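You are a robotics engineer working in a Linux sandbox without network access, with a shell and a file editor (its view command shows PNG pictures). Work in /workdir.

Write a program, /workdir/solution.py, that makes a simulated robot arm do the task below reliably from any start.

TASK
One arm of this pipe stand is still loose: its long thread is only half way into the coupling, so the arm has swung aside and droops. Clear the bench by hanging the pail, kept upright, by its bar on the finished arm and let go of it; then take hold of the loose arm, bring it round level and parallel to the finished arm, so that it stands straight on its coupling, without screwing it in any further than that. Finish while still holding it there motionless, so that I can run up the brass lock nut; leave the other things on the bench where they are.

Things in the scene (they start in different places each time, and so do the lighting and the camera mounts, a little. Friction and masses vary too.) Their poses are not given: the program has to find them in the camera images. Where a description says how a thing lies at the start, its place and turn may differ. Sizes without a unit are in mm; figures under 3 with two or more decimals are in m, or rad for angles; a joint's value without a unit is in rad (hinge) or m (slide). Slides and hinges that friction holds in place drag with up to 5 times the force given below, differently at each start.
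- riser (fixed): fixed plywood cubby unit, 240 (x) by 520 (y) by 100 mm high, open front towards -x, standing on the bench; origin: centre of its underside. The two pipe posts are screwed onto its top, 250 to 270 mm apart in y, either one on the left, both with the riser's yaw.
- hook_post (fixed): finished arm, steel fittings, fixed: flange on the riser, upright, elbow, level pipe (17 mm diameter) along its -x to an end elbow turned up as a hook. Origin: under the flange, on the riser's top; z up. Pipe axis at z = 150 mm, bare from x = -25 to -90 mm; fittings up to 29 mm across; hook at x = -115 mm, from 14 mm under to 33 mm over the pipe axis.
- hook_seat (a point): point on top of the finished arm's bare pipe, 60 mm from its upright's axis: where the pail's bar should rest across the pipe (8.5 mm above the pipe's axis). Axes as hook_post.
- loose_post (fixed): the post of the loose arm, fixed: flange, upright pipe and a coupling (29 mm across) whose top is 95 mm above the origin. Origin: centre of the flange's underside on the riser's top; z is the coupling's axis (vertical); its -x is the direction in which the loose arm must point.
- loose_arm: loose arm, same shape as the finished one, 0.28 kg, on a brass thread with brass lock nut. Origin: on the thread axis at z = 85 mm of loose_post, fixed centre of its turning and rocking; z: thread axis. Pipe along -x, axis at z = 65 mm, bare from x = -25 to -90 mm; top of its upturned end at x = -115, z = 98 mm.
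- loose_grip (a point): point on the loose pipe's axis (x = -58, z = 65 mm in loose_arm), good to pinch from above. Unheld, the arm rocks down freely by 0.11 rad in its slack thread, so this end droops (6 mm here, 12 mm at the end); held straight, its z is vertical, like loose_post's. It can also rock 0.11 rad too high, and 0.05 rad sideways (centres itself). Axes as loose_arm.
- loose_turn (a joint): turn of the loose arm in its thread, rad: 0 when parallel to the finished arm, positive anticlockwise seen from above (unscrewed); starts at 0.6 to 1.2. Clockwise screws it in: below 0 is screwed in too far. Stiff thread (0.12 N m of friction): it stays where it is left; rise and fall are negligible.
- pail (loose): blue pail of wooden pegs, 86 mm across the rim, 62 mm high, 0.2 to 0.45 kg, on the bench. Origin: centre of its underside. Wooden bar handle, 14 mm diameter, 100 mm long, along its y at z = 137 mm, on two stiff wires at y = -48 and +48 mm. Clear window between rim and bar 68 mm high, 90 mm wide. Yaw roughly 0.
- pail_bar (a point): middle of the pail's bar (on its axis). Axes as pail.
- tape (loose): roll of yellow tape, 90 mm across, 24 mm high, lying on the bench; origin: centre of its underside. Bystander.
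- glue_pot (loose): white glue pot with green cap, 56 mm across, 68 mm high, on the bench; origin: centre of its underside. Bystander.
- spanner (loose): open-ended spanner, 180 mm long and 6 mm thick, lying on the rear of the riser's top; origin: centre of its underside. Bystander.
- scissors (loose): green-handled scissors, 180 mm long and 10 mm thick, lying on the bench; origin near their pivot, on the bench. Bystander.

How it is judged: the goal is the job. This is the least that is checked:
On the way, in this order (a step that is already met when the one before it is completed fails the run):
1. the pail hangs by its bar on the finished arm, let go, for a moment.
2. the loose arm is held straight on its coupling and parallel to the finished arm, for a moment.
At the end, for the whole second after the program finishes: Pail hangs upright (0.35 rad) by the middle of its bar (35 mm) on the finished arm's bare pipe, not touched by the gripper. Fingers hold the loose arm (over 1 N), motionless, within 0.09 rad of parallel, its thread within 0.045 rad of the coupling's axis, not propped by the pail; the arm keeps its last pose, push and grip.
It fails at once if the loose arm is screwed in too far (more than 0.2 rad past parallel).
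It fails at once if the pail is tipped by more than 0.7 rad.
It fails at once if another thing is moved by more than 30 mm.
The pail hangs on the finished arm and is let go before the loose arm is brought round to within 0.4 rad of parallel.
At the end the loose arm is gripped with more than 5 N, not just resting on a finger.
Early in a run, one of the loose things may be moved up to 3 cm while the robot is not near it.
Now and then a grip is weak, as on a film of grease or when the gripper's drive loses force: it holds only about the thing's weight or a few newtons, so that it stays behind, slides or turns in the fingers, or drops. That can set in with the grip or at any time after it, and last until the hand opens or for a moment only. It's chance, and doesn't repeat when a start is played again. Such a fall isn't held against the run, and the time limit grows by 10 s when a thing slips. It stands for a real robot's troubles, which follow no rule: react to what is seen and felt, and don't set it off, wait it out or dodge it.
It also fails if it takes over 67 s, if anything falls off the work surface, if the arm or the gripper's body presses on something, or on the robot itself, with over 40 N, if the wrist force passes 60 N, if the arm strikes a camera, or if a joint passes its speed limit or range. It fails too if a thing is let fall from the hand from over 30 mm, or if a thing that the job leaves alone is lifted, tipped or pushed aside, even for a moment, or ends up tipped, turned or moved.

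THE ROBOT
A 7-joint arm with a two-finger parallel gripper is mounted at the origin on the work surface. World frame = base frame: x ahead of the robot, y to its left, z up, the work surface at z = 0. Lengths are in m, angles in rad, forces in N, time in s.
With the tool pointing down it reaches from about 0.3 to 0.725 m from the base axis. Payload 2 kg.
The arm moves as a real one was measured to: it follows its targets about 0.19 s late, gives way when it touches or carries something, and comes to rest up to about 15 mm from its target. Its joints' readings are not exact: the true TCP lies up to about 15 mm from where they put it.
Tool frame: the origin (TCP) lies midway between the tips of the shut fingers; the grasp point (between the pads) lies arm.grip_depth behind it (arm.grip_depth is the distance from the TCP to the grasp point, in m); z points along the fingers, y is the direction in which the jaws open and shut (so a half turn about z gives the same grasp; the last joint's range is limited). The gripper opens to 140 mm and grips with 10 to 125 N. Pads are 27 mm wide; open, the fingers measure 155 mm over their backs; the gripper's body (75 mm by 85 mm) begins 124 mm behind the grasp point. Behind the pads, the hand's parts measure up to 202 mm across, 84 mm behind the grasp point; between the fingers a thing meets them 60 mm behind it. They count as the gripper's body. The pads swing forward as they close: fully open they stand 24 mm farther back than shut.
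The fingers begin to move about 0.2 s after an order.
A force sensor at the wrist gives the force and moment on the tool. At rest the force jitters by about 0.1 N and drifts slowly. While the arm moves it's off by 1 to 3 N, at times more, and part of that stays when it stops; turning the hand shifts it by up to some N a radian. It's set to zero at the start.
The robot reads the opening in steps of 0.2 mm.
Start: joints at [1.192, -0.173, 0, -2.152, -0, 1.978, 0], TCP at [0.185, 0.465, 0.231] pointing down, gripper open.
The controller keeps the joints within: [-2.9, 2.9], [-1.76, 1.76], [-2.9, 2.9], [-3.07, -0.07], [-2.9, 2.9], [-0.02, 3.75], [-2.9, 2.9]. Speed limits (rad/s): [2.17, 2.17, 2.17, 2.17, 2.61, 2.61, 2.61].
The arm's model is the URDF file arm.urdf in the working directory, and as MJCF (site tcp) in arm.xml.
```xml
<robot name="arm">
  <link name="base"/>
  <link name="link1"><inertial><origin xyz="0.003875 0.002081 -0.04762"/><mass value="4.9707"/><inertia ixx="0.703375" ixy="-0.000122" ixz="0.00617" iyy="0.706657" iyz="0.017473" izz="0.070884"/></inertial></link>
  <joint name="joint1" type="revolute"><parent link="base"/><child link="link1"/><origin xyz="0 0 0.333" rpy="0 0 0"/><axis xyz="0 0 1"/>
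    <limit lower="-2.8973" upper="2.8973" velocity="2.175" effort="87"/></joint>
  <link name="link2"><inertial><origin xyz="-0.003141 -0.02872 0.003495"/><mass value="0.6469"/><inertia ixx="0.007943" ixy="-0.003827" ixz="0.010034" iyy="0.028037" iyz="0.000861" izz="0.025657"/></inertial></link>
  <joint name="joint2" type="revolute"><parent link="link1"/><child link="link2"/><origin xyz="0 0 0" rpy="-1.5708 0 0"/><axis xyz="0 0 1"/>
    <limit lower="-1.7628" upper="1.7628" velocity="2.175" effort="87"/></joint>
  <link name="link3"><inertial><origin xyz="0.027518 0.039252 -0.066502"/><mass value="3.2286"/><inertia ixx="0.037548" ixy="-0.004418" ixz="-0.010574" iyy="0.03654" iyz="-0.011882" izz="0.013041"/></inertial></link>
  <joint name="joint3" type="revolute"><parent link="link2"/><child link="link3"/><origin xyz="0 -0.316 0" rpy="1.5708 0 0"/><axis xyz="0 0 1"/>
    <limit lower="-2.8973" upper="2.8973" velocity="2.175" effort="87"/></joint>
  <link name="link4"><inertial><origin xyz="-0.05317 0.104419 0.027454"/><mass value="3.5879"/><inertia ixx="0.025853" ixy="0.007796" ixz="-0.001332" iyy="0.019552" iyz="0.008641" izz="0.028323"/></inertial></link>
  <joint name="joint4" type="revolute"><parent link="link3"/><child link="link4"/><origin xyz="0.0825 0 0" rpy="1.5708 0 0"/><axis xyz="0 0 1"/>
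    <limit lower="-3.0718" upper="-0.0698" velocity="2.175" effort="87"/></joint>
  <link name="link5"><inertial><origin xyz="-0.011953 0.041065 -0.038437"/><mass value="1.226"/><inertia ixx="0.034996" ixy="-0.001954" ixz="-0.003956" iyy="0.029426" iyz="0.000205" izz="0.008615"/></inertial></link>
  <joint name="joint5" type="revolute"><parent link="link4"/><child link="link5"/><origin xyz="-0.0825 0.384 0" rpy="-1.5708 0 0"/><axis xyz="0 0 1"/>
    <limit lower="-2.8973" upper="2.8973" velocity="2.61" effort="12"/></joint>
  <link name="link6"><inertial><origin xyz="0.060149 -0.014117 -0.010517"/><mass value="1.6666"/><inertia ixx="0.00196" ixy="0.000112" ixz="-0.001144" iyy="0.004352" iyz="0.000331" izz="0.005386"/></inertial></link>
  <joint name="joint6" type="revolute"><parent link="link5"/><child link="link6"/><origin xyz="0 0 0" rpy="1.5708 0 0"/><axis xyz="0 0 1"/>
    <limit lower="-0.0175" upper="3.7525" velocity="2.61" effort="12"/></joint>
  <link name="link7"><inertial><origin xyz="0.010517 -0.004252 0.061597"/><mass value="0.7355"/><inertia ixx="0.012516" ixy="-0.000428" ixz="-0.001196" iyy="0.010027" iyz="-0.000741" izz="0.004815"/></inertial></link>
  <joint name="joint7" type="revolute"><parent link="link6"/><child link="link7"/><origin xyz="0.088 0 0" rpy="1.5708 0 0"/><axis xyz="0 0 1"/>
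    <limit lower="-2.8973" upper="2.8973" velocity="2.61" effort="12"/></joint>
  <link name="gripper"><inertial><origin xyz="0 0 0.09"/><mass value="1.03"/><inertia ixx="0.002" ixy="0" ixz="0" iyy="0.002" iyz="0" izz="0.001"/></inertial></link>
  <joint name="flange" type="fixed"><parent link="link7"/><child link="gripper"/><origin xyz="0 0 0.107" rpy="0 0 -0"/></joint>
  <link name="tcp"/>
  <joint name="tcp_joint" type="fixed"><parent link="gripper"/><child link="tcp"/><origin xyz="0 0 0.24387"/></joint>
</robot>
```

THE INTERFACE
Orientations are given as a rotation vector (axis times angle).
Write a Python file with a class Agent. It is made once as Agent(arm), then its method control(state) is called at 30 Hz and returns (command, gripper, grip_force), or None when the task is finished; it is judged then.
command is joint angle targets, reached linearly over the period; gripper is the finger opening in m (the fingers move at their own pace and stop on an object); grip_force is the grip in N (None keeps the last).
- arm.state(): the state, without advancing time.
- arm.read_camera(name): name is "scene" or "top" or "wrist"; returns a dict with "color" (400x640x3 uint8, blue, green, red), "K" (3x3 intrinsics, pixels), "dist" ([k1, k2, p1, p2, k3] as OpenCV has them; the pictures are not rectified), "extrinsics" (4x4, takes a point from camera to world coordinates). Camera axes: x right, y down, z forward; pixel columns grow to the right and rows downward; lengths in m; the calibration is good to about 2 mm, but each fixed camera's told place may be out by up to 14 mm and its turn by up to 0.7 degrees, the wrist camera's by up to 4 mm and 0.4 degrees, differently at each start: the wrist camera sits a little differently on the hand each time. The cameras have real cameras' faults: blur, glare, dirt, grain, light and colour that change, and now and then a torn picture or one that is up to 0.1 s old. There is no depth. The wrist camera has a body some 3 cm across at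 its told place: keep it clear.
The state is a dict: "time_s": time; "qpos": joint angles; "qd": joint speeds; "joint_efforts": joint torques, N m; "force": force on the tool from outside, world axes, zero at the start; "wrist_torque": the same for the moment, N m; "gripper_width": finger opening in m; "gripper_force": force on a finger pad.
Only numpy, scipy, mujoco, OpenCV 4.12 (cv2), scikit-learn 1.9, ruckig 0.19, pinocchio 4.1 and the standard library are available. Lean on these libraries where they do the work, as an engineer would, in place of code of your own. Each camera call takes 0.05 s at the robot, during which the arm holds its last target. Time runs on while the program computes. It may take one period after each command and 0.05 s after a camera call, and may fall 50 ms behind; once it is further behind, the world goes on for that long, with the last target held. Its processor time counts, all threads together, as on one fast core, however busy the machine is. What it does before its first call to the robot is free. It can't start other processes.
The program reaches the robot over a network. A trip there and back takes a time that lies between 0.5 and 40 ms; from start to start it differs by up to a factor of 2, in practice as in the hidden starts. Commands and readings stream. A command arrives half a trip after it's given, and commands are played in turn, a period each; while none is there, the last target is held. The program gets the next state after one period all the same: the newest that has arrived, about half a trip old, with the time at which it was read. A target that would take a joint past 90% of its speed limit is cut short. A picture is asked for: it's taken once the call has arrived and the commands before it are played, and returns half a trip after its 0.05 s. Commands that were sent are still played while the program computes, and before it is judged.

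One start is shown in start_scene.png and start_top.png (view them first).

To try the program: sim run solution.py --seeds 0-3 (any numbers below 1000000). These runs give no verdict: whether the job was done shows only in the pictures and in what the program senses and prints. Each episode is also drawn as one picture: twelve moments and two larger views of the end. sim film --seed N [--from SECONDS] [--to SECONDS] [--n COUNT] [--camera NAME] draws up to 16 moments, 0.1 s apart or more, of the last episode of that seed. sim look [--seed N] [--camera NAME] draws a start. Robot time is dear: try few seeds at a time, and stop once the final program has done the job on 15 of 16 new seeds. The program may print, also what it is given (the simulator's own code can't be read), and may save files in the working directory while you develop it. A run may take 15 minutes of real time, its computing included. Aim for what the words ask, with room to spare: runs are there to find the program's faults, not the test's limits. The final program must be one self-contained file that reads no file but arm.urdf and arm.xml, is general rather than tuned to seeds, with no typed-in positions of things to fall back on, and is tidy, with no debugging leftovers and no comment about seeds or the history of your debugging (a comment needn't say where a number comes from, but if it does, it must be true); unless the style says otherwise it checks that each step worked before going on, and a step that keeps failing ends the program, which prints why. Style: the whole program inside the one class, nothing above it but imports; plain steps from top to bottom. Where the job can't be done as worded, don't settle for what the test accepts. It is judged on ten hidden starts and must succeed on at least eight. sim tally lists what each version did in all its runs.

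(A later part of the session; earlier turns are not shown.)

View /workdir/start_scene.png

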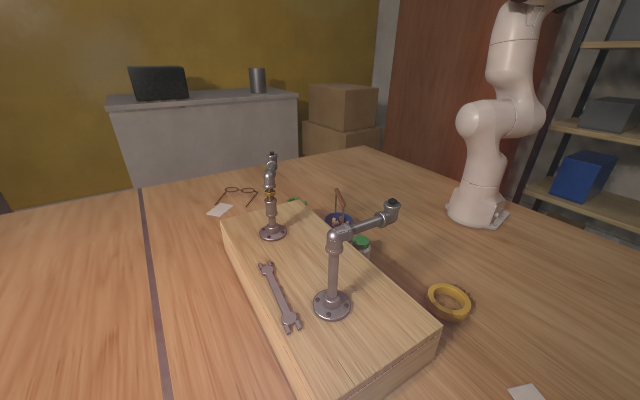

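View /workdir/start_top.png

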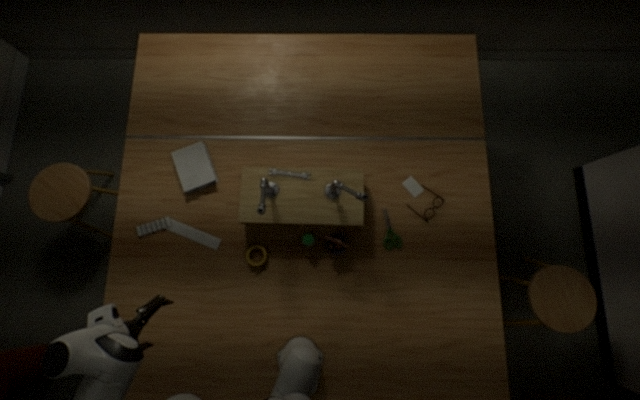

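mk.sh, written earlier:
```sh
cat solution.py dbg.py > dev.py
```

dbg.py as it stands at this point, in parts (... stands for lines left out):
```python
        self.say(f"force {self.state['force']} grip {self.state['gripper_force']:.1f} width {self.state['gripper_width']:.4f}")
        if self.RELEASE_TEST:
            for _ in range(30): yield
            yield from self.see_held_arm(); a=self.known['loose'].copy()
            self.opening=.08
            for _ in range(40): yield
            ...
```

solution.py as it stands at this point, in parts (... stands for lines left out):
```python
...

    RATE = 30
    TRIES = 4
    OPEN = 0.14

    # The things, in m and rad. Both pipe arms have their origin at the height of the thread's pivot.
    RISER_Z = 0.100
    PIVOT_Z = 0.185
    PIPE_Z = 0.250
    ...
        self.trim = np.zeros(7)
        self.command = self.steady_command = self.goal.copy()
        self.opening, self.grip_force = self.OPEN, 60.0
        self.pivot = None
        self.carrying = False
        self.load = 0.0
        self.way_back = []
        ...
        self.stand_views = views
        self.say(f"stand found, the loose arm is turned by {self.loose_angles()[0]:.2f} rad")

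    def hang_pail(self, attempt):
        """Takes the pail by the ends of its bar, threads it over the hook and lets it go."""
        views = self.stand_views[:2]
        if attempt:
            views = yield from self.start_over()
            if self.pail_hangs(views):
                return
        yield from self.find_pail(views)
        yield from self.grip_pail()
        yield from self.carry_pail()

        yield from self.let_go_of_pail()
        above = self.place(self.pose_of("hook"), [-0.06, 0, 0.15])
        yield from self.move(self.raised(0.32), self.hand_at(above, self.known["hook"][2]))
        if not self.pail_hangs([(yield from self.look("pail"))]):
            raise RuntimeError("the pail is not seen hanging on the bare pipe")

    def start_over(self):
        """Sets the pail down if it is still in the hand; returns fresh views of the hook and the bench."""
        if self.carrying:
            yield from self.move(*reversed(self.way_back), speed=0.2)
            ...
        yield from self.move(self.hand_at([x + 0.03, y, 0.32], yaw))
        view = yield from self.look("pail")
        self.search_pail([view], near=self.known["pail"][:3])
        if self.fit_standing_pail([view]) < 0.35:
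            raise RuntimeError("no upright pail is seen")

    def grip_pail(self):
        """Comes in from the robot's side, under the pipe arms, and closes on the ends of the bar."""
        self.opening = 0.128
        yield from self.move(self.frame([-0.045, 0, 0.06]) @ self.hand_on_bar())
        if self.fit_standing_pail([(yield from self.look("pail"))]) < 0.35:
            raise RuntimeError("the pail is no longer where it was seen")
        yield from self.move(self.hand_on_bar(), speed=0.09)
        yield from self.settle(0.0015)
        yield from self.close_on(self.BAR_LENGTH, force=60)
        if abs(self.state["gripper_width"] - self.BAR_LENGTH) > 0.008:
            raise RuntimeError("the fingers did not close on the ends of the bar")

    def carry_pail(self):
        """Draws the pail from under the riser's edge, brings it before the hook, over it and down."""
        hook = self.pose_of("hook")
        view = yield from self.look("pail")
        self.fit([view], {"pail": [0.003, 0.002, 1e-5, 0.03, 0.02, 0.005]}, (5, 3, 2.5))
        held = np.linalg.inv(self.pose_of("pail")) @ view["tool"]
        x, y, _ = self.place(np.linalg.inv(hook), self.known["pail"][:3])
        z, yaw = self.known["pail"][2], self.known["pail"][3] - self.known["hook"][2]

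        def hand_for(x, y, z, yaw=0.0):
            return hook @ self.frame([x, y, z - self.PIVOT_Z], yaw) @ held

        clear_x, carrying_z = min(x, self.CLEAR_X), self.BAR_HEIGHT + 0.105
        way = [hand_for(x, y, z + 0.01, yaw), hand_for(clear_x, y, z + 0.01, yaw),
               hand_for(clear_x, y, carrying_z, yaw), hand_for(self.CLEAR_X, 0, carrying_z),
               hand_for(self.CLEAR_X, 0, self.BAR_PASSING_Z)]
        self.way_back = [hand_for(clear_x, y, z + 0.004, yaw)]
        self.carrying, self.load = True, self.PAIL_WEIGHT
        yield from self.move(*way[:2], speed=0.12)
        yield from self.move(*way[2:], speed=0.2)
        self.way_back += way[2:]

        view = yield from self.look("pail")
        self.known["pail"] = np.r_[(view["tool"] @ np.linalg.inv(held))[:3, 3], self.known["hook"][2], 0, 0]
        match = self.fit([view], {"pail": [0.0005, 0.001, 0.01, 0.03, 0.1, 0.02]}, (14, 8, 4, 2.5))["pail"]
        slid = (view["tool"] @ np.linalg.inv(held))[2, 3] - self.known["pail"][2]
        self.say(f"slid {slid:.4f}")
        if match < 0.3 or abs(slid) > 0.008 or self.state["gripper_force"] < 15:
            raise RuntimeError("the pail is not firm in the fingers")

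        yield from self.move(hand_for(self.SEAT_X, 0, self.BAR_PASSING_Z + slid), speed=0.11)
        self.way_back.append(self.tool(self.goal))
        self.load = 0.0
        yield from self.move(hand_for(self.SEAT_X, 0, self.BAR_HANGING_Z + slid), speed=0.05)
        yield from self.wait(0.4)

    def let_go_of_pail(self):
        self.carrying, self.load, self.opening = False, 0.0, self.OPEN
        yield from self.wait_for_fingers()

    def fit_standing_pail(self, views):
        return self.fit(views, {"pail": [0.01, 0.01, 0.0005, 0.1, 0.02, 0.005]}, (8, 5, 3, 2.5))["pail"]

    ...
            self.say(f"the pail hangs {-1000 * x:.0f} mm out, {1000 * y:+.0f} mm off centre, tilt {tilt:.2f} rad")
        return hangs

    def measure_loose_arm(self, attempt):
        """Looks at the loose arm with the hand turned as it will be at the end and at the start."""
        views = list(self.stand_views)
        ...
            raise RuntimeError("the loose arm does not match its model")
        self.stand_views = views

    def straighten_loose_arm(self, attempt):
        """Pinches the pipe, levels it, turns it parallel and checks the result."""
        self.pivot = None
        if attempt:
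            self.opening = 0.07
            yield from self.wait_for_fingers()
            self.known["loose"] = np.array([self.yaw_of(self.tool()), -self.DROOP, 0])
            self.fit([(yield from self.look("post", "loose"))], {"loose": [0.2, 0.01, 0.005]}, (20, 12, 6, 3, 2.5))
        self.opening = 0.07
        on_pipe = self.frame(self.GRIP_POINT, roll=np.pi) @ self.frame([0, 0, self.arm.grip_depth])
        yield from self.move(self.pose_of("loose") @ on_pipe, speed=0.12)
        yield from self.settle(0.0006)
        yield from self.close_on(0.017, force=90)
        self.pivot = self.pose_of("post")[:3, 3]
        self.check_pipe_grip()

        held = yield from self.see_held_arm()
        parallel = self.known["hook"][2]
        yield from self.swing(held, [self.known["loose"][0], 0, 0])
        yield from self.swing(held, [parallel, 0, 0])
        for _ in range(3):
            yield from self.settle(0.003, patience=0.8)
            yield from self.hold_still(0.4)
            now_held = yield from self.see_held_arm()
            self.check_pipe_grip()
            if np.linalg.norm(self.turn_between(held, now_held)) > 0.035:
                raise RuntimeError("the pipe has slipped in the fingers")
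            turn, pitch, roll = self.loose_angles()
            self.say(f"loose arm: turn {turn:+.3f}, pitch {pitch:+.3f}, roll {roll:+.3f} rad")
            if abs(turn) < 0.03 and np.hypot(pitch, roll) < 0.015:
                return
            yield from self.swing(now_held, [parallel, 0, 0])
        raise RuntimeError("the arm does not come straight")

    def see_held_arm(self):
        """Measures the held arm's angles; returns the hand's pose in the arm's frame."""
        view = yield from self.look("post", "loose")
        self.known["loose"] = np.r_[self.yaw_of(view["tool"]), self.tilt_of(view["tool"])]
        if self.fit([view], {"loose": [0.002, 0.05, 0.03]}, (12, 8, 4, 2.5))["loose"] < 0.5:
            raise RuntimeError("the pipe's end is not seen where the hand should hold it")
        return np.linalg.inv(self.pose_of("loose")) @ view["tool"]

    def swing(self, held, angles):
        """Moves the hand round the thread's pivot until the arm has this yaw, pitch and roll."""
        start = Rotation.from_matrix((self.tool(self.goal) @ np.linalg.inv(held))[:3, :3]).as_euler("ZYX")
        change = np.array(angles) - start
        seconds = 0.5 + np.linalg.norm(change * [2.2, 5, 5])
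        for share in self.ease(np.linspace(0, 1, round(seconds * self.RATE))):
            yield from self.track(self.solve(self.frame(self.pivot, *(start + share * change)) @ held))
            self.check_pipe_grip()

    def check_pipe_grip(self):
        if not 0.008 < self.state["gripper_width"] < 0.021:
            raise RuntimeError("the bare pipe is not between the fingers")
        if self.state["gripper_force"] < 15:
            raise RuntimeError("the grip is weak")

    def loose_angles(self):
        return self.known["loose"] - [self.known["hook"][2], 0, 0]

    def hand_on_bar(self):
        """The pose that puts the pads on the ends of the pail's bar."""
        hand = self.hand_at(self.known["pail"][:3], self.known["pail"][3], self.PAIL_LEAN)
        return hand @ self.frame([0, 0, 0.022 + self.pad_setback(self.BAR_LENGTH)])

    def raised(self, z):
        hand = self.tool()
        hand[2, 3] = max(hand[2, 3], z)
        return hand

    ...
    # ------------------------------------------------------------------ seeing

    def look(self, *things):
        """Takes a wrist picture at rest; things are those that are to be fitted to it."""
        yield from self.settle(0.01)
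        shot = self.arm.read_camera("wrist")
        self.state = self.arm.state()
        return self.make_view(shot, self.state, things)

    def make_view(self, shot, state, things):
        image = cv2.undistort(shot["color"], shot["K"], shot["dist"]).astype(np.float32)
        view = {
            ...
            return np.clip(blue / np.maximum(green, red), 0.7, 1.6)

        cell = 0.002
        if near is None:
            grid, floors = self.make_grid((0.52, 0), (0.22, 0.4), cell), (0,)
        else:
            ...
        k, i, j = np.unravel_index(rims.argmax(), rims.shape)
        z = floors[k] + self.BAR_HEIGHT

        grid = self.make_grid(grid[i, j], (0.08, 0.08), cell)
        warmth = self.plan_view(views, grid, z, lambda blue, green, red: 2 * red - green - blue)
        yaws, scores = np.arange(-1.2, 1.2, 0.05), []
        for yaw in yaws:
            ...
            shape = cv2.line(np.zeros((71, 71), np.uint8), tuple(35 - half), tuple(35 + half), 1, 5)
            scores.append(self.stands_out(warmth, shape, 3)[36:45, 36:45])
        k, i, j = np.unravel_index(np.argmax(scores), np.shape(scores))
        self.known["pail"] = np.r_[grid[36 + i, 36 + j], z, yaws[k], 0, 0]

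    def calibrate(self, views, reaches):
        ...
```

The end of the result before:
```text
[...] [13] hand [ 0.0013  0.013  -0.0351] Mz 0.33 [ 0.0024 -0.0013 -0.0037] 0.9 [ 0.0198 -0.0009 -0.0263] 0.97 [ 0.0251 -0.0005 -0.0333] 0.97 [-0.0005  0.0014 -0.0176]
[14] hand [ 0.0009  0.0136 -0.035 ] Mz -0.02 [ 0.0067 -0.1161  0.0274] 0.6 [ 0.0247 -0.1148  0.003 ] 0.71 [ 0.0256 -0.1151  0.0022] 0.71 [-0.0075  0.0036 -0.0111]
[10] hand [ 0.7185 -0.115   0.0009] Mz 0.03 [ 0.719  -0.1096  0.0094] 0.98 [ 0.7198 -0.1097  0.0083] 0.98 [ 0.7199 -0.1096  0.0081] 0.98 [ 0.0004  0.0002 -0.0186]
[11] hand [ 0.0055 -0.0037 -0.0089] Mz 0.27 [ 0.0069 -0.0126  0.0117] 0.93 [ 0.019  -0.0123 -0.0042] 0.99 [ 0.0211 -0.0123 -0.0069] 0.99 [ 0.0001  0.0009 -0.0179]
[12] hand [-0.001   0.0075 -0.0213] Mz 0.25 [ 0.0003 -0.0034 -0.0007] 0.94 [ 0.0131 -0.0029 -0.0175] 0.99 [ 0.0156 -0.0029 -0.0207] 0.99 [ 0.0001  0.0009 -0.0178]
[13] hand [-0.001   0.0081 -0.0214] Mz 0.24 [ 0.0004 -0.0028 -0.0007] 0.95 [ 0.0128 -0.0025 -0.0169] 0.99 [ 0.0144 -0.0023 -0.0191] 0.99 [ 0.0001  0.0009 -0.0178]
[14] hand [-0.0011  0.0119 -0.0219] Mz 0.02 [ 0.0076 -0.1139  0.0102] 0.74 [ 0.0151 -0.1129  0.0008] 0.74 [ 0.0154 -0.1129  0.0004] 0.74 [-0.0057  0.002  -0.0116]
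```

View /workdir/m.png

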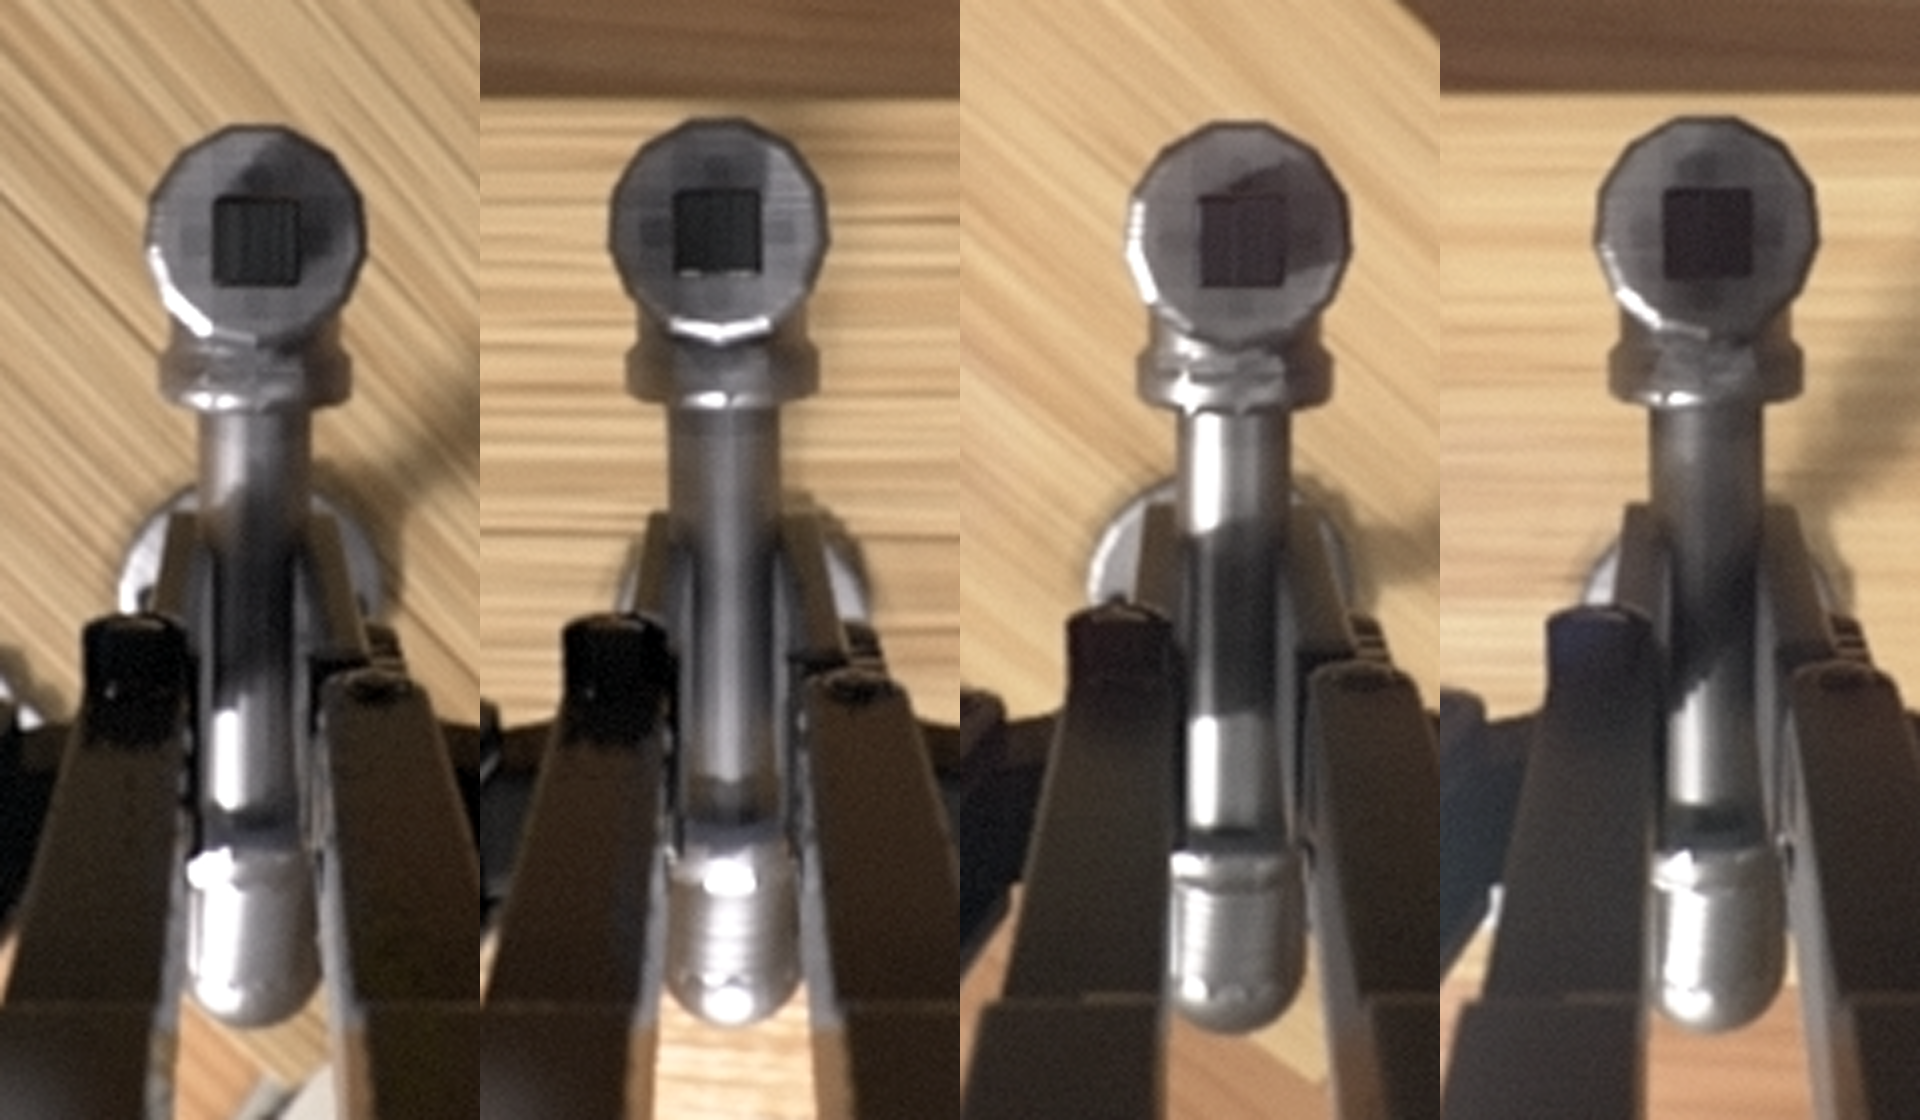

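```bash
cd /workdir; cat > ed.py <<'E'
s=open('solution.py').read()
def rep(a,b):
    global s
    assert s.count(a)==1,(s.count(a),a); s=s.replace(a,b)
def between(a,b,new):
    global s
    i=s.index(a);j=s.index(b,i);s=s[:i]+new+s[j:]
def save(): open('solution.py','w').write(s)
E
python3 - <<'E'
from ed import *
between("    def hang_pail(","    def start_over",'''    def hang_pail(self, attempt):
        """Takes the pail by the ends of its bar, threads it over the hook and lets it go."""
        views = (yield from self.start_over()) if attempt else self.stand_views[:2]
        on_the_arm = attempt > 0 and self.pail_on_arm(views)
        if on_the_arm and self.pail_well_seated():
            return
        if not on_the_arm:
            yield from self.find_pail(views)
        held = yield from self.grip_pail()
        if not on_the_arm:
            held = yield from self.bring_pail_before_hook(held)
        yield from self.seat_pail(held)

        above = self.place(self.pose_of("hook"), [-0.06, 0, 0.15])
        yield from self.move(self.raised(0.32), self.hand_at(above, self.known["hook"][2]))
        if not (self.pail_on_arm([(yield from self.look("pail"))]) and self.pail_well_seated()):
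            raise RuntimeError("the pail is not seen hanging on the bare pipe")

''')
between("    def grip_pail(","    def let_go_of_pail",'''    def grip_pail(self):
        """Comes in from the robot's side and closes on the bar's ends; returns the hand's pose in the pail's frame."""
        self.opening = 0.128
        yield from self.move(self.frame([-0.045, 0, 0.06]) @ self.hand_on_bar())
        if self.fit_resting_pail((yield from self.look("pail")), 0.01) < 0.25:
            raise RuntimeError("the pail is no longer where it was seen")
        yield from self.move(self.hand_on_bar(), speed=0.09)
        yield from self.settle(0.002)
        yield from self.close_on(self.BAR_LENGTH, force=60)
        if abs(self.state["gripper_width"] - self.BAR_LENGTH) > 0.008:
            raise RuntimeError("the fingers did not close on the ends of the bar")

        view = yield from self.look("pail")
        self.fit_resting_pail(view, 0.003)
        self.carrying, self.load, self.way_back = True, self.PAIL_WEIGHT, [view["tool"]]
        return np.linalg.inv(self.frame(self.known["pail"][:3], self.known["pail"][3])) @ view["tool"]

    def bring_pail_before_hook(self, held):
        """Draws the pail from under the riser's edge and carries it over; returns how it is held then."""
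        x, y, z = self.bar_from_hook()
        yaw = self.known["pail"][3] - self.known["hook"][2]
        clear_x, carrying_z = min(x, self.CLEAR_X), z + 0.105
        yield from self.move(self.bar_at(x, y, z + 0.01, yaw) @ held,
                             self.bar_at(clear_x, y, z + 0.01, yaw) @ held, speed=0.12)
        self.way_back = [self.bar_at(clear_x, y, z + 0.003, yaw) @ held]
        way = [self.bar_at(clear_x, y, carrying_z, yaw) @ held, self.bar_at(self.CLEAR_X, 0, carrying_z) @ held,
               self.bar_at(self.CLEAR_X, 0, self.BAR_PASSING_Z) @ held]
        yield from self.move(*way, speed=0.2)
        self.way_back += way

        view = yield from self.look("pail")
        unslipped = (view["tool"] @ np.linalg.inv(held))[:3, 3]
        self.known["pail"] = np.r_[unslipped, self.known["hook"][2], 0, 0]
        match = self.fit([view], {"pail": [0.0005, 0.001, 0.01, 0.03, 0.1, 0.02]}, (14, 8, 4, 2.5))["pail"]
        slid = unslipped[2] - self.known["pail"][2]
        self.say(f"slid {slid:.4f}")
        if match < 0.25 or abs(slid) > 0.008 or self.state["gripper_force"] < self.WEAK_GRIP:
            raise RuntimeError("the pail is not firm in the fingers")
        return self.frame([0, 0, slid]) @ held

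    def seat_pail(self, held):
        yield from self.move(self.bar_at(self.SEAT_X, 0, self.BAR_PASSING_Z) @ held, speed=0.11)
        self.way_back.append(self.tool(self.goal))
        self.load = 0.0
        yield from self.move(self.bar_at(self.SEAT_X, 0, self.BAR_HANGING_Z - 0.001) @ held, speed=0.05)
        yield from self.wait(0.4)
        yield from self.let_go_of_pail()

''')
between("    def fit_standing_pail(","    def measure_loose_arm",'''    def fit_resting_pail(self, view, spread):
        """Fits the pail at the height that is known for it; returns how well it matches."""
        return self.fit([view], {"pail": [spread, spread, 0.0002, 0.1, 0.02, 0.005]}, (8, 5, 3, 2.5))["pail"]

    def pail_on_arm(self, views):
        """Whether the pail is seen with its bar somewhere on the finished arm."""
        for x in (self.SEAT_X, self.SEAT_X - 0.025, self.SEAT_X + 0.025):
            self.known["pail"] = np.r_[self.bar_at(x, 0, self.BAR_HANGING_Z)[:3, 3], self.known["hook"][2], 0, 0]
            if self.fit(views, {"pail": [0.01, 0.01, 0.002, 0.15, 0.1, 0.1]}, (14, 10, 6, 3, 2.5))["pail"] > 0.38:
                return True
        return False

    def pail_well_seated(self):
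        x, y, _ = self.bar_from_hook()
        tilt = np.hypot(*self.known["pail"][4:])
        self.say(f"the pail hangs {-1000 * x:.0f} mm out, {1000 * y:+.0f} mm off centre, tilted by {tilt:.2f} rad")
        return -0.084 < x < -0.035 and abs(y) < 0.022 and tilt < 0.25

    def bar_at(self, x, y, z, yaw=0.0):
        """A pose of the bar: x, y and yaw count from the finished arm's post, z from the bench."""
        return self.pose_of("hook") @ self.frame([x, y, z - self.PIVOT_Z], yaw)

    def bar_from_hook(self):
        return self.place(np.linalg.inv(self.bar_at(0, 0, 0)), self.known["pail"][:3])

''')
rep("self.fit_standing_pail([view]) < 0.35","self.fit_resting_pail(view, 0.01) < 0.35")
between("    def straighten_loose_arm(","    def swing(",'''    def straighten_loose_arm(self, attempt):
        """Pinches the pipe, levels it, turns it parallel and checks that it stays so."""
        if attempt:
            yield from self.let_go_of_pipe()
        held = yield from self.grip_pipe()

        parallel = self.known["hook"][2]
        yield from self.swing(held, [self.known["loose"][0], 0, 0])
        yield from self.swing(held, [parallel, 0, 0])
        # The thread's drag twists the pipe in the fingers: turn on by that much, then take the strain off.
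        yield from self.wait(0.2)
        yield from self.swing(held, [parallel - 0.8 * self.pipe_twist(), 0, 0])

        now_held = held
        for _ in range(3):
            yield from self.swing(now_held, [parallel, 0, 0])
            yield from self.wait(0.5)
            yield from self.hold_still(0.4)
            now_held = yield from self.see_held_arm()
            if np.linalg.norm(self.turn_between(held, now_held)) > 0.04:
                raise RuntimeError("the pipe has slipped in the fingers")
            turn, pitch, roll = self.loose_angles()
            self.say(f"loose arm: turn {turn:+.3f}, pitch {pitch:+.3f}, roll {roll:+.3f} rad")
            if abs(turn) < 0.03 and np.hypot(pitch, roll) < 0.012:
                break
        if abs(turn) > 0.05 or np.hypot(pitch, roll) > 0.025:
            raise RuntimeError("the arm does not come straight")

        yield from self.hold_still(0.5)
        yield from self.see_held_arm()
        if abs(self.loose_angles()[1] - pitch) > 0.005:
            raise RuntimeError("the arm does not stay still in the fingers")

    def let_go_of_pipe(self):
        """Opens the fingers and sees where the loose arm has come to rest."""
        self.pivot, self.opening = None, 0.08
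        yield from self.wait_for_fingers()
        view = yield from self.look("post", "loose")
        for lag in (0, 0.15, -0.15, 0.3):
            self.known["loose"] = np.array([self.yaw_of(view["tool"]) + lag, -self.DROOP, 0])
            if self.fit([view], {"loose": [0.2, 0.005, 0.003]}, (16, 10, 5, 2.5))["loose"] > 0.55:
                return
        raise RuntimeError("the loose arm is not seen between the fingers")

    def grip_pipe(self):
        self.opening = 0.07
        on_pipe = self.frame(self.GRIP_POINT, roll=np.pi) @ self.frame([0, 0, self.arm.grip_depth])
        yield from self.move(self.pose_of("loose") @ on_pipe, speed=0.12)
        yield from self.settle(0.0008)
        self.idle_torque = self.state["wrist_torque"][2]
        yield from self.close_on(0.017, force=90)
        self.pivot = self.pose_of("post")[:3, 3]
        return (yield from self.see_held_arm())

    def see_held_arm(self):
        """Measures the held arm's angles without moving; returns the hand's pose in the arm's frame."""
        view = self.take_view("post", "loose")
        self.check_pipe_grip()
        self.known["loose"] = np.r_[self.yaw_of(view["tool"]) + self.pipe_twist(), self.tilt_of(view["tool"])]
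        if self.fit([view], {"loose": [0.01, 0.05, 0.03]}, (12, 8, 4, 2.5))["loose"] < 0.5:
            raise RuntimeError("the pipe's end is not seen where the hand should hold it")
        return np.linalg.inv(self.pose_of("loose")) @ view["tool"]

    def pipe_twist(self):
        """How far the torque on the hand twists the pipe against the fingers."""
        return np.clip((self.state["wrist_torque"][2] - self.idle_torque) / self.GRIP_STIFFNESS, -0.05, 0.05)

''')
import ed
ed.s=ed.s.replace("yield from self.see_held_arm()","self.see_held_arm()").replace("return (self.see_held_arm())","return self.see_held_arm()")
rep('["gripper_force"] < 15:','["gripper_force"] < self.WEAK_GRIP:')
rep("    OPEN = 0.14\n","    OPEN = 0.14\n    WEAK_GRIP = 15.0  # N\n    GRIP_STIFFNESS = 14.0  # N m per rad, against twisting the pinched pipe about the vertical\n")
rep("        self.pivot = None\n        self.carrying = False","        self.pivot, self.idle_torque = None, 0.0\n        self.carrying = False")
rep('''        """Takes a wrist picture at rest; things are those that are to be fitted to it."""
        yield from self.settle(0.01)
''','''        yield from self.settle(0.01)
        return self.take_view(*things)

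    def take_view(self, *things):
        """Takes a wrist picture; things are those whose outlines are to be fitted to it."""
''')
between("        if near is None:","        grid = self.make_grid(grid[i, j]",'''        grid = self.make_grid((0.48, 0), (0.18, 0.4), cell) if near is None else self.make_grid(near, (0.11, 0.11), cell)
        ring = cv2.circle(np.zeros((61, 61), np.uint8), (30, 30), 19, 1, 4)
        rims = self.stands_out(self.plan_view(views, grid, 0.058, blueness), ring)
        i, j = np.unravel_index(rims.argmax(), rims.shape)

''')
rep("grid, z, lambda","grid, self.BAR_HEIGHT, lambda");rep("36 + j], z, yaws","36 + j], self.BAR_HEIGHT, yaws")
save()
E
sed -i 's/yield from self.see_held_arm(); a/self.see_held_arm(); a/; s/self.arm.state(),(.loose.,))/self.arm.state(),("post","loose"))/' dbg.py
sh mk.sh; sim run dev.py --seeds 10-15
```

```text
seed 10: ran (38.5 s, 0.41 s of it while the program computed)
  peaks (forces smoothed over 0.04 s; joint_speed as a share of its limit): {'wrist_N': 4.26, 'joint_speed': 0.71}
  printed:
      4.7 s     fit [0, 1] {'loose': 0.95, 'post': 1.0, 'hook': 0.92}  cpu 0.05
      6.5 s     fit [0, 1, 2] {'loose': 0.98, 'post': 1.0, 'hook': 0.93} joints=[-0.0003  0.0068 -0.0022  0.0025  0.0235 -0.0036 -0.0025] mount=[ 0.0014 -0.001  -0.0021 -0.0011  0.0042  0.0049] hook=[ 0.7073  0.0972 -0.0914] post=[ 0.6835 -0.1714] loose=[ 0.6678 -0.1132 -0.0009] cpu 0.14
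      6.5 s  stand found, the loose arm is turned by 0.76 rad
      8.4 s     fit [3] {'pail': 0.81} pail=[ 0.4844 -0.0639  0.137  -0.4319  0.0096 -0.0006] cpu 0.03
     10.0 s     fit [4] {'pail': 0.92} pail=[ 0.4878 -0.0647  0.137  -0.4332  0.0239  0.0013] cpu 0.02
     12.7 s     fit [5] {'pail': 0.79} pail=[ 0.4886 -0.0648  0.1367 -0.427   0.0221  0.0018] cpu 0.01
     16.0 s     fit [6] {'pail': 0.81} pail=[ 0.4996  0.1161  0.3033 -0.0936  0.0172  0.0038] cpu 0.02
     16.0 s  slid 0.0011
     21.8 s     fit [7] {'pail': 0.74} pail=[ 0.6406  0.1037  0.2641 -0.0945  0.011  -0.0046] cpu 0.03
     21.8 s  the pail hangs 67 mm out, +0 mm off centre, tilted by 0.01 rad
     25.2 s     fit [0, 1, 2, 8, 9] {'loose': 0.98, 'post': 1.0, 'hook': 0.92} joints=[-0.0004  0.0054  0.0017 -0.0048  0.024  -0.0006 -0.0039] mount=[ 0.0012 -0.0021 -0.0036 -0.002   0.0041  0.0023] hook=[ 0.7052  0.1003 -0.0851] post=[ 0.6829 -0.1682] loose=[ 0.6717 -0.112  -0.0012] cpu 0.28
     28.6 s     fit [10] {'loose': 0.92, 'post': 0.95} loose=[ 0.6697 -0.111   0.0018] cpu 0.02
     34.1 s     fit [11] {'loose': 0.99} loose=[-0.0783 -0.01   -0.0055] cpu 0.01
     34.1 s  loose arm: turn +0.007, pitch -0.010, roll -0.005 rad
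     34.7 s     fit [12] {'loose': 0.96} loose=[-0.0792 -0.01   -0.0045] cpu 0.01
     34.7 s  the pail hangs, and the loose arm is held straight and parallel
     34.7 s  force [ 0.1084 -0.4105  0.2   ] grip 91.1 width 0.0125
     35.8 s     fit [13] {'loose': 0.97} loose=[-0.0786 -0.0098 -0.0051] cpu 0.02
     37.1 s     fit [14] {'loose': 0.96, 'post': 0.93} loose=[-0.0733 -0.1116 -0.0023] cpu 0.02
     37.1 s  RELEASE held-after-1s [ 0.0065 -0.0098 -0.0051] released [ 0.0118 -0.1116 -0.0023]
    saved d/r_15978616.pk
seed 11: ran (40.9 s, 0.42 s of it while the program computed)
  peaks (forces smoothed over 0.04 s; joint_speed as a share of its limit): {'wrist_N': 5.17, 'joint_speed': 0.66}
  printed:
      4.7 s     fit [0, 1] {'hook': 0.92, 'loose': 0.98, 'post': 0.91}  cpu 0.07
      6.8 s     fit [0, 1, 2] {'hook': 0.91, 'loose': 0.98, 'post': 0.91} joints=[-0.0002  0.0053  0.0016 -0.0027  0.0202 -0.0021 -0.0042] mount=[-0.0023 -0.0027 -0.002  -0.0026 -0.0021  0.0027] hook=[ 0.6534 -0.0823 -0.1189] post=[0.6914 0.173 ] loose=[ 0.7491 -0.1137 -0.0007] cpu 0.11
      6.8 s  stand found, the loose arm is turned by 0.87 rad
      8.8 s     fit [3] {'pail': 0.75} pail=[ 0.3751 -0.2199  0.137   0.2381  0.0051  0.0002] cpu 0.02
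     10.5 s     fit [4] {'pail': 0.76} pail=[ 0.3769 -0.2182  0.1368  0.2465  0.0256  0.0024] cpu 0.02
     13.2 s     fit [5] {'pail': 0.82} pail=[ 0.3782 -0.2189  0.1366  0.2465  0.0243  0.0045] cpu 0.02
     16.4 s     fit [6] {'pail': 0.89} pail=[ 0.4465 -0.0583  0.3009 -0.1212  0.0189  0.0077] cpu 0.01
     16.4 s  slid 0.0021
     22.1 s     fit [7] {'pail': 0.77} pail=[ 0.5877 -0.0757  0.2632 -0.1301  0.0043  0.0109] cpu 0.02
     22.1 s  the pail hangs 66 mm out, -1 mm off centre, tilted by 0.01 rad
     25.9 s     fit [0, 1, 2, 8, 9] {'hook': 0.9, 'loose': 0.96, 'post': 0.83} joints=[-0.0002  0.006  -0.0008 -0.0039  0.0214 -0.0023 -0.0048] mount=[-0.002  -0.0036 -0.0027 -0.003  -0.0018  0.0006] hook=[ 0.6526 -0.0826 -0.1197] post=[0.691 0.172] loose=[ 0.7419 -0.1126 -0.0008] cpu 0.08
     29.2 s     fit [10] {'loose': 0.97} loose=[ 0.7431 -0.1082  0.006 ] cpu 0.02
     34.9 s     fit [11] {'loose': 0.96} loose=[-0.1111 -0.0146 -0.0119] cpu 0.02
     34.9 s  loose arm: turn +0.009, pitch -0.015, roll -0.012 rad
     36.5 s     fit [12] {'loose': 0.95} loose=[-0.11   -0.0025 -0.0034] cpu 0.02
     36.5 s  loose arm: turn +0.010, pitch -0.003, roll -0.003 rad
     37.0 s     fit [13] {'loose': 0.97} loose=[-0.1103 -0.0022 -0.003 ] cpu 0.02
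     37.0 s  the pail hangs, and the loose arm is held straight and parallel
     37.0 s  force [-0.6397  0.8233 -0.4373] grip 91.2 width 0.0125
     38.1 s     fit [14] {'loose': 0.94} loose=[-0.1102 -0.0024 -0.003 ] cpu 0.02
     39.5 s     fit [15] {'loose': 0.95, 'post': 0.86} loose=[-0.1145 -0.1144  0.0005] cpu 0.02
     39.5 s  RELEASE held-after-1s [ 0.0095 -0.0024 -0.003 ] released [ 0.0053 -0.1144  0.0005]
    saved d/r_15973723.pk
seed 12: ran (41.9 s, 0.52 s of it while the program computed)
  peaks (forces smoothed over 0.04 s; joint_speed as a share of its limit): {'wrist_N': 4.02, 'joint_speed': 0.7}
  printed:
      4.7 s     fit [0, 1] {'loose': 0.97, 'post': 0.96, 'hook': 0.91}  cpu 0.11
      6.9 s     fit [0, 1, 2] {'loose': 0.97, 'post': 0.95, 'hook': 0.94} joints=[-0.0003  0.0056  0.0001 -0.0062  0.0247 -0.0004 -0.0064] mount=[-0.0004  0.0001  0.0016 -0.0034  0.003   0.0013] hook=[ 0.6431  0.2129 -0.0816] post=[ 0.6162 -0.0525] loose=[ 0.602  -0.1125 -0.0001] cpu 0.15
      6.9 s  stand found, the loose arm is turned by 0.68 rad
      9.1 s     fit [3] {'pail': 0.78} pail=[ 0.411  -0.0461  0.137   0.1734  0.0074  0.001 ] cpu 0.02
     10.9 s     fit [4] {'pail': 0.75} pail=[ 0.411  -0.0455  0.1369  0.1668  0.0138  0.0025] cpu 0.02
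     13.8 s     fit [5] {'pail': 0.75} pail=[ 0.4115 -0.0463  0.1366  0.1737  0.0141  0.0038] cpu 0.02
     17.4 s     fit [6] {'pail': 0.95} pail=[ 0.4366  0.2286  0.3031 -0.0878  0.0122  0.0105] cpu 0.02
     17.4 s  slid 0.0018
     23.2 s     fit [7] {'pail': 0.74} pail=[ 0.579   0.2191  0.2615 -0.0895  0.01   -0.0159] cpu 0.01
     23.2 s  the pail hangs 64 mm out, +1 mm off centre, tilted by 0.02 rad
     26.7 s     fit [0, 1, 2, 8, 9] {'loose': 0.96, 'post': 0.96, 'hook': 0.92} joints=[-0.0003  0.0008  0.0017 -0.0108  0.0236  0.0007 -0.006 ] mount=[-0.0007  0.0002  0.0028 -0.0029  0.0035  0.0025] hook=[ 0.6421  0.2131 -0.0805] post=[ 0.6154 -0.0521] loose=[ 0.601  -0.1126  0.    ] cpu 0.09
     30.5 s     fit [10] {'loose': 0.96} loose=[ 0.6021 -0.1141 -0.0006] cpu 0.01
     35.9 s     fit [11] {'loose': 0.98} loose=[-0.0725 -0.0115 -0.0051] cpu 0.02
     35.9 s  loose arm: turn +0.008, pitch -0.011, roll -0.005 rad
     37.4 s     fit [12] {'loose': 0.96} loose=[-0.0712 -0.0027 -0.0042] cpu 0.01
     37.4 s  loose arm: turn +0.009, pitch -0.003, roll -0.004 rad
     38.0 s     fit [13] {'loose': 0.96} loose=[-0.0719 -0.0027 -0.0035] cpu 0.01
     38.0 s  the pail hangs, and the loose arm is held straight and parallel
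     38.0 s  force [-0.0898  0.3878  0.5693] grip 91.2 width 0.0125
     39.1 s     fit [14] {'loose': 0.96} loose=[-0.0716 -0.0028 -0.0038] cpu 0.02
     40.4 s     fit [15] {'loose': 0.96, 'post': 0.98} loose=[-0.0711 -0.1143  0.0007] cpu 0.03
     40.4 s  RELEASE held-after-1s [ 0.0089 -0.0028 -0.0038] released [ 0.0094 -0.1143  0.0007]
    saved d/r_15977944.pk
seed 13: ran (37.32 s, 0.51 s of it while the program computed)
  peaks (forces smoothed over 0.04 s; joint_speed as a share of its limit): {'wrist_N': 4.74, 'joint_speed': 0.69}
  printed:
      4.5 s     fit [0, 1] {'post': 0.98, 'hook': 0.97, 'loose': 0.93}  cpu 0.10
      6.7 s     fit [0, 1, 2] {'post': 0.98, 'hook': 0.94, 'loose': 0.93} joints=[-0.0003  0.0093 -0.0004 -0.0032  0.0215  0.     -0.0045] mount=[-0.0022 -0.0009 -0.0009 -0.0023 -0.0001 -0.002 ] hook=[ 0.6658  0.1712 -0.0645] post=[ 0.6403 -0.089 ] loose=[ 0.5686 -0.1098  0.0017] cpu 0.14
      6.7 s  stand found, the loose arm is turned by 0.63 rad
      8.5 s     fit [3] {'pail': 0.77} pail=[ 0.434   0.2188  0.137  -0.1858  0.0044 -0.001 ] cpu 0.02
     10.3 s     fit [4] {'pail': 0.97} pail=[ 0.4337  0.2195  0.1369 -0.1842  0.0194 -0.0001] cpu 0.02
     12.8 s     fit [5] {'pail': 0.94} pail=[ 0.4342  0.2198  0.1365 -0.1821  0.019   0.0003] cpu 0.03
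     15.6 s     fit [6] {'pail': 0.78} pail=[ 0.4574  0.1846  0.2972 -0.0641  0.0261  0.0007] cpu 0.02
     15.6 s  slid 0.0023
     21.4 s     fit [7] {'pail': 0.74} pail=[ 0.6009  0.1754  0.2628 -0.0688  0.0043  0.0015] cpu 0.03
     21.4 s  the pail hangs 65 mm out, +0 mm off centre, tilted by 0.00 rad
     24.7 s     fit [0, 1, 2, 8, 9] {'post': 0.95, 'hook': 0.95, 'loose': 0.95} joints=[-0.0003  0.0049  0.     -0.0088  0.0226  0.0013 -0.0053] mount=[-0.0024 -0.0012 -0.     -0.003  -0.001  -0.0021] hook=[ 0.6643  0.1713 -0.0629] post=[ 0.6393 -0.0886] loose=[ 0.5693 -0.1093  0.0028] cpu 0.15
     27.7 s     fit [10] {'loose': 0.98} loose=[ 0.5719 -0.1124 -0.    ] cpu 0.04
     32.9 s     fit [11] {'loose': 0.95} loose=[-0.0584 -0.0071 -0.0064] cpu 0.02
     32.9 s  loose arm: turn +0.004, pitch -0.007, roll -0.006 rad
     33.5 s     fit [12] {'loose': 0.95} loose=[-0.0584 -0.0071 -0.0062] cpu 0.02
     33.5 s  the pail hangs, and the loose arm is held straight and parallel
     33.5 s  force [0.6872 0.4516 0.3375] grip 90.9 width 0.0121
     34.5 s     fit [13] {'loose': 0.96} loose=[-0.0588 -0.0071 -0.0058] cpu 0.01
     35.9 s     fit [14] {'post': 0.95, 'loose': 0.98} loose=[-0.0603 -0.1084 -0.0023] cpu 0.03
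     35.9 s  RELEASE held-after-1s [ 0.0042 -0.0071 -0.0058] released [ 0.0026 -0.1084 -0.0023]
    saved d/r_15972144.pk
seed 14: ran (38.63 s, 0.47 s of it while the program computed)
  peaks (forces smoothed over 0.04 s; joint_speed as a share of its limit): {'wrist_N': 5.34, 'joint_speed': 0.71}
  printed:
      4.7 s     fit [0, 1] {'post': 0.95, 'hook': 0.97, 'loose': 0.98}  cpu 0.07
      6.2 s     fit [0, 1, 2] {'post': 0.95, 'hook': 0.97, 'loose': 0.98} joints=[-0.0003  0.0045  0.0017 -0.0062  0.0233  0.0003 -0.0053] mount=[-0.0022 -0.002  -0.0003 -0.002   0.0037 -0.    ] hook=[ 0.6544 -0.1734  0.0854] post=[0.6309 0.0865] loose=[ 1.2407 -0.1186  0.0003] cpu 0.15
      6.2 s  stand found, the loose arm is turned by 1.16 rad
      8.0 s     fit [3] {'pail': 0.48} pail=[ 0.4179 -0.2572  0.137  -0.3627  0.0336  0.0002] cpu 0.02
      9.6 s     fit [4] {'pail': 0.77} pail=[ 0.4164 -0.2561  0.1369 -0.2743  0.0161  0.0001] cpu 0.02
     12.2 s     fit [5] {'pail': 0.82} pail=[ 0.4162 -0.2568  0.1366 -0.2692  0.0123  0.0019] cpu 0.02
     14.9 s     fit [6] {'pail': 0.97} pail=[ 0.447  -0.1904  0.3018  0.0851  0.0122  0.0005] cpu 0.05
     14.9 s  slid 0.0016
     20.7 s     fit [7] {'pail': 0.7} pail=[ 0.59   -0.1792  0.2632  0.0785  0.0034  0.0042] cpu 0.02
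     20.7 s  the pail hangs 65 mm out, -0 mm off centre, tilted by 0.01 rad
     24.7 s     fit [0, 1, 2, 8, 9] {'post': 0.97, 'hook': 0.97, 'loose': 0.99} joints=[-0.0003  0.0025  0.0031 -0.0083  0.024  -0.0001 -0.0057] mount=[-0.0018 -0.003   0.0004 -0.0025  0.0032 -0.0016] hook=[ 0.6536 -0.1715  0.0869] post=[0.6296 0.0879] loose=[ 1.2405 -0.118   0.0006] cpu 0.13
     27.8 s     fit [10] {'loose': 0.99} loose=[ 1.2401 -0.1196 -0.0001] cpu 0.02
     34.2 s     fit [11] {'loose': 0.97} loose=[ 0.0948 -0.0068 -0.0041] cpu 0.01
     34.2 s  loose arm: turn +0.008, pitch -0.007, roll -0.004 rad
     34.8 s     fit [12] {'loose': 0.97} loose=[ 0.0947 -0.0069 -0.004 ] cpu 0.02
     34.8 s  the pail hangs, and the loose arm is held straight and parallel
     34.8 s  force [-0.4411 -0.2288  0.1214] grip 91.0 width 0.0125
     35.9 s     fit [13] {'loose': 0.96} loose=[ 0.0941 -0.0066 -0.0031] cpu 0.02
     37.2 s     fit [14] {'post': 0.96, 'loose': 0.95} loose=[ 0.0939 -0.1154  0.0044] cpu 0.03
     37.2 s  RELEASE held-after-1s [ 0.0071 -0.0066 -0.0031] released [ 0.0069 -0.1154  0.0044]
    saved d/r_16066155.pk
seed 15: ran (39.25 s, 0.56 s of it while the program computed)
  peaks (forces smoothed over 0.04 s; joint_speed as a share of its limit): {'wrist_N': 4.42, 'joint_speed': 0.7}
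  printed:
      4.5 s     fit [0, 1] {'loose': 0.88, 'hook': 0.92, 'post': 1.0}  cpu 0.07
      6.3 s     fit [0, 1, 2] {'loose': 0.88, 'hook': 0.93, 'post': 1.0} joints=[-0.0003  0.0138 -0.0011  0.001   0.025  -0.0023 -0.0048] mount=[ 0.0013  0.0012 -0.0015 -0.0024  0.0051  0.0083] hook=[ 0.667  -0.1426 -0.1139] post=[0.6964 0.1244] loose=[ 0.7013 -0.1071 -0.0003] cpu 0.14
      6.3 s  stand found, the loose arm is turned by 0.82 rad
      8.1 s     fit [3] {'pail': 0.76} pail=[ 0.4587 -0.1952  0.137  -0.018   0.0125  0.0005] cpu 0.02
      9.8 s     fit [4] {'pail': 0.86} pail=[ 0.4602 -0.1958  0.137  -0.0246  0.0188  0.0026] cpu 0.02
     12.3 s     fit [5] {'pail': 0.68} pail=[ 0.4602 -0.1973  0.1367 -0.0232  0.0194  0.0042] cpu 0.02
     15.0 s     fit [6] {'pail': 0.92} pail=[ 0.4602 -0.1193  0.3023 -0.1108  0.0148  0.0107] cpu 0.03
     15.0 s  slid 0.0012
     20.8 s     fit [7] {'pail': 0.65} pail=[ 0.6015 -0.1352  0.2637 -0.1158  0.0109  0.0003] cpu 0.02
     20.8 s  the pail hangs 66 mm out, -0 mm off centre, tilted by 0.01 rad
     24.4 s     fit [0, 1, 2, 8, 9] {'loose': 0.92, 'hook': 0.91, 'post': 0.99} joints=[-0.0003  0.0138 -0.003   0.0017  0.026  -0.0024 -0.0054] mount=[ 0.002   0.0012 -0.0012 -0.0033  0.0037  0.0092] hook=[ 0.6671 -0.143  -0.1147] post=[0.6964 0.1239] loose=[ 0.7    -0.107   0.0005] cpu 0.14
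     27.7 s     fit [10] {'loose': 0.95} loose=[ 0.7022 -0.1036  0.0084] cpu 0.02
     33.3 s     fit [11] {'loose': 0.94} loose=[-0.1078 -0.0162 -0.0102] cpu 0.02
     33.3 s  loose arm: turn +0.007, pitch -0.016, roll -0.010 rad
     34.8 s     fit [12] {'loose': 0.94} loose=[-0.1051 -0.0015 -0.0062] cpu 0.02
     34.8 s  loose arm: turn +0.010, pitch -0.001, roll -0.006 rad
     35.4 s     fit [13] {'loose': 0.93} loose=[-0.1075 -0.0017 -0.0031] cpu 0.02
     35.4 s  the pail hangs, and the loose arm is held straight and parallel
     35.4 s  force [ 0.473  -1.0664 -0.1046] grip 91.1 width 0.0121
     36.5 s     fit [14] {'loose': 0.94} loose=[-0.1057 -0.0019 -0.0054] cpu 0.02
     37.8 s     fit [15] {'loose': 0.96, 'post': 0.89} loose=[-0.1055 -0.1057 -0.0014] cpu 0.03
     37.8 s  RELEASE held-after-1s [ 0.009  -0.0019 -0.0054] released [ 0.0092 -0.1057 -0.0014]
    saved d/r_16067084.pk
seed 10 drawn, picture: /workdir/pics/film_12_10.png
seed 11 drawn, picture: /workdir/pics/film_12_11.png
seed 12 drawn, picture: /workdir/pics/film_12_12.png
seed 13 drawn, picture: /workdir/pics/film_12_13.png
seed 14 drawn, picture: /workdir/pics/film_12_14.png
seed 15 drawn, picture: /workdir/pics/film_12_15.png
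6 run
```

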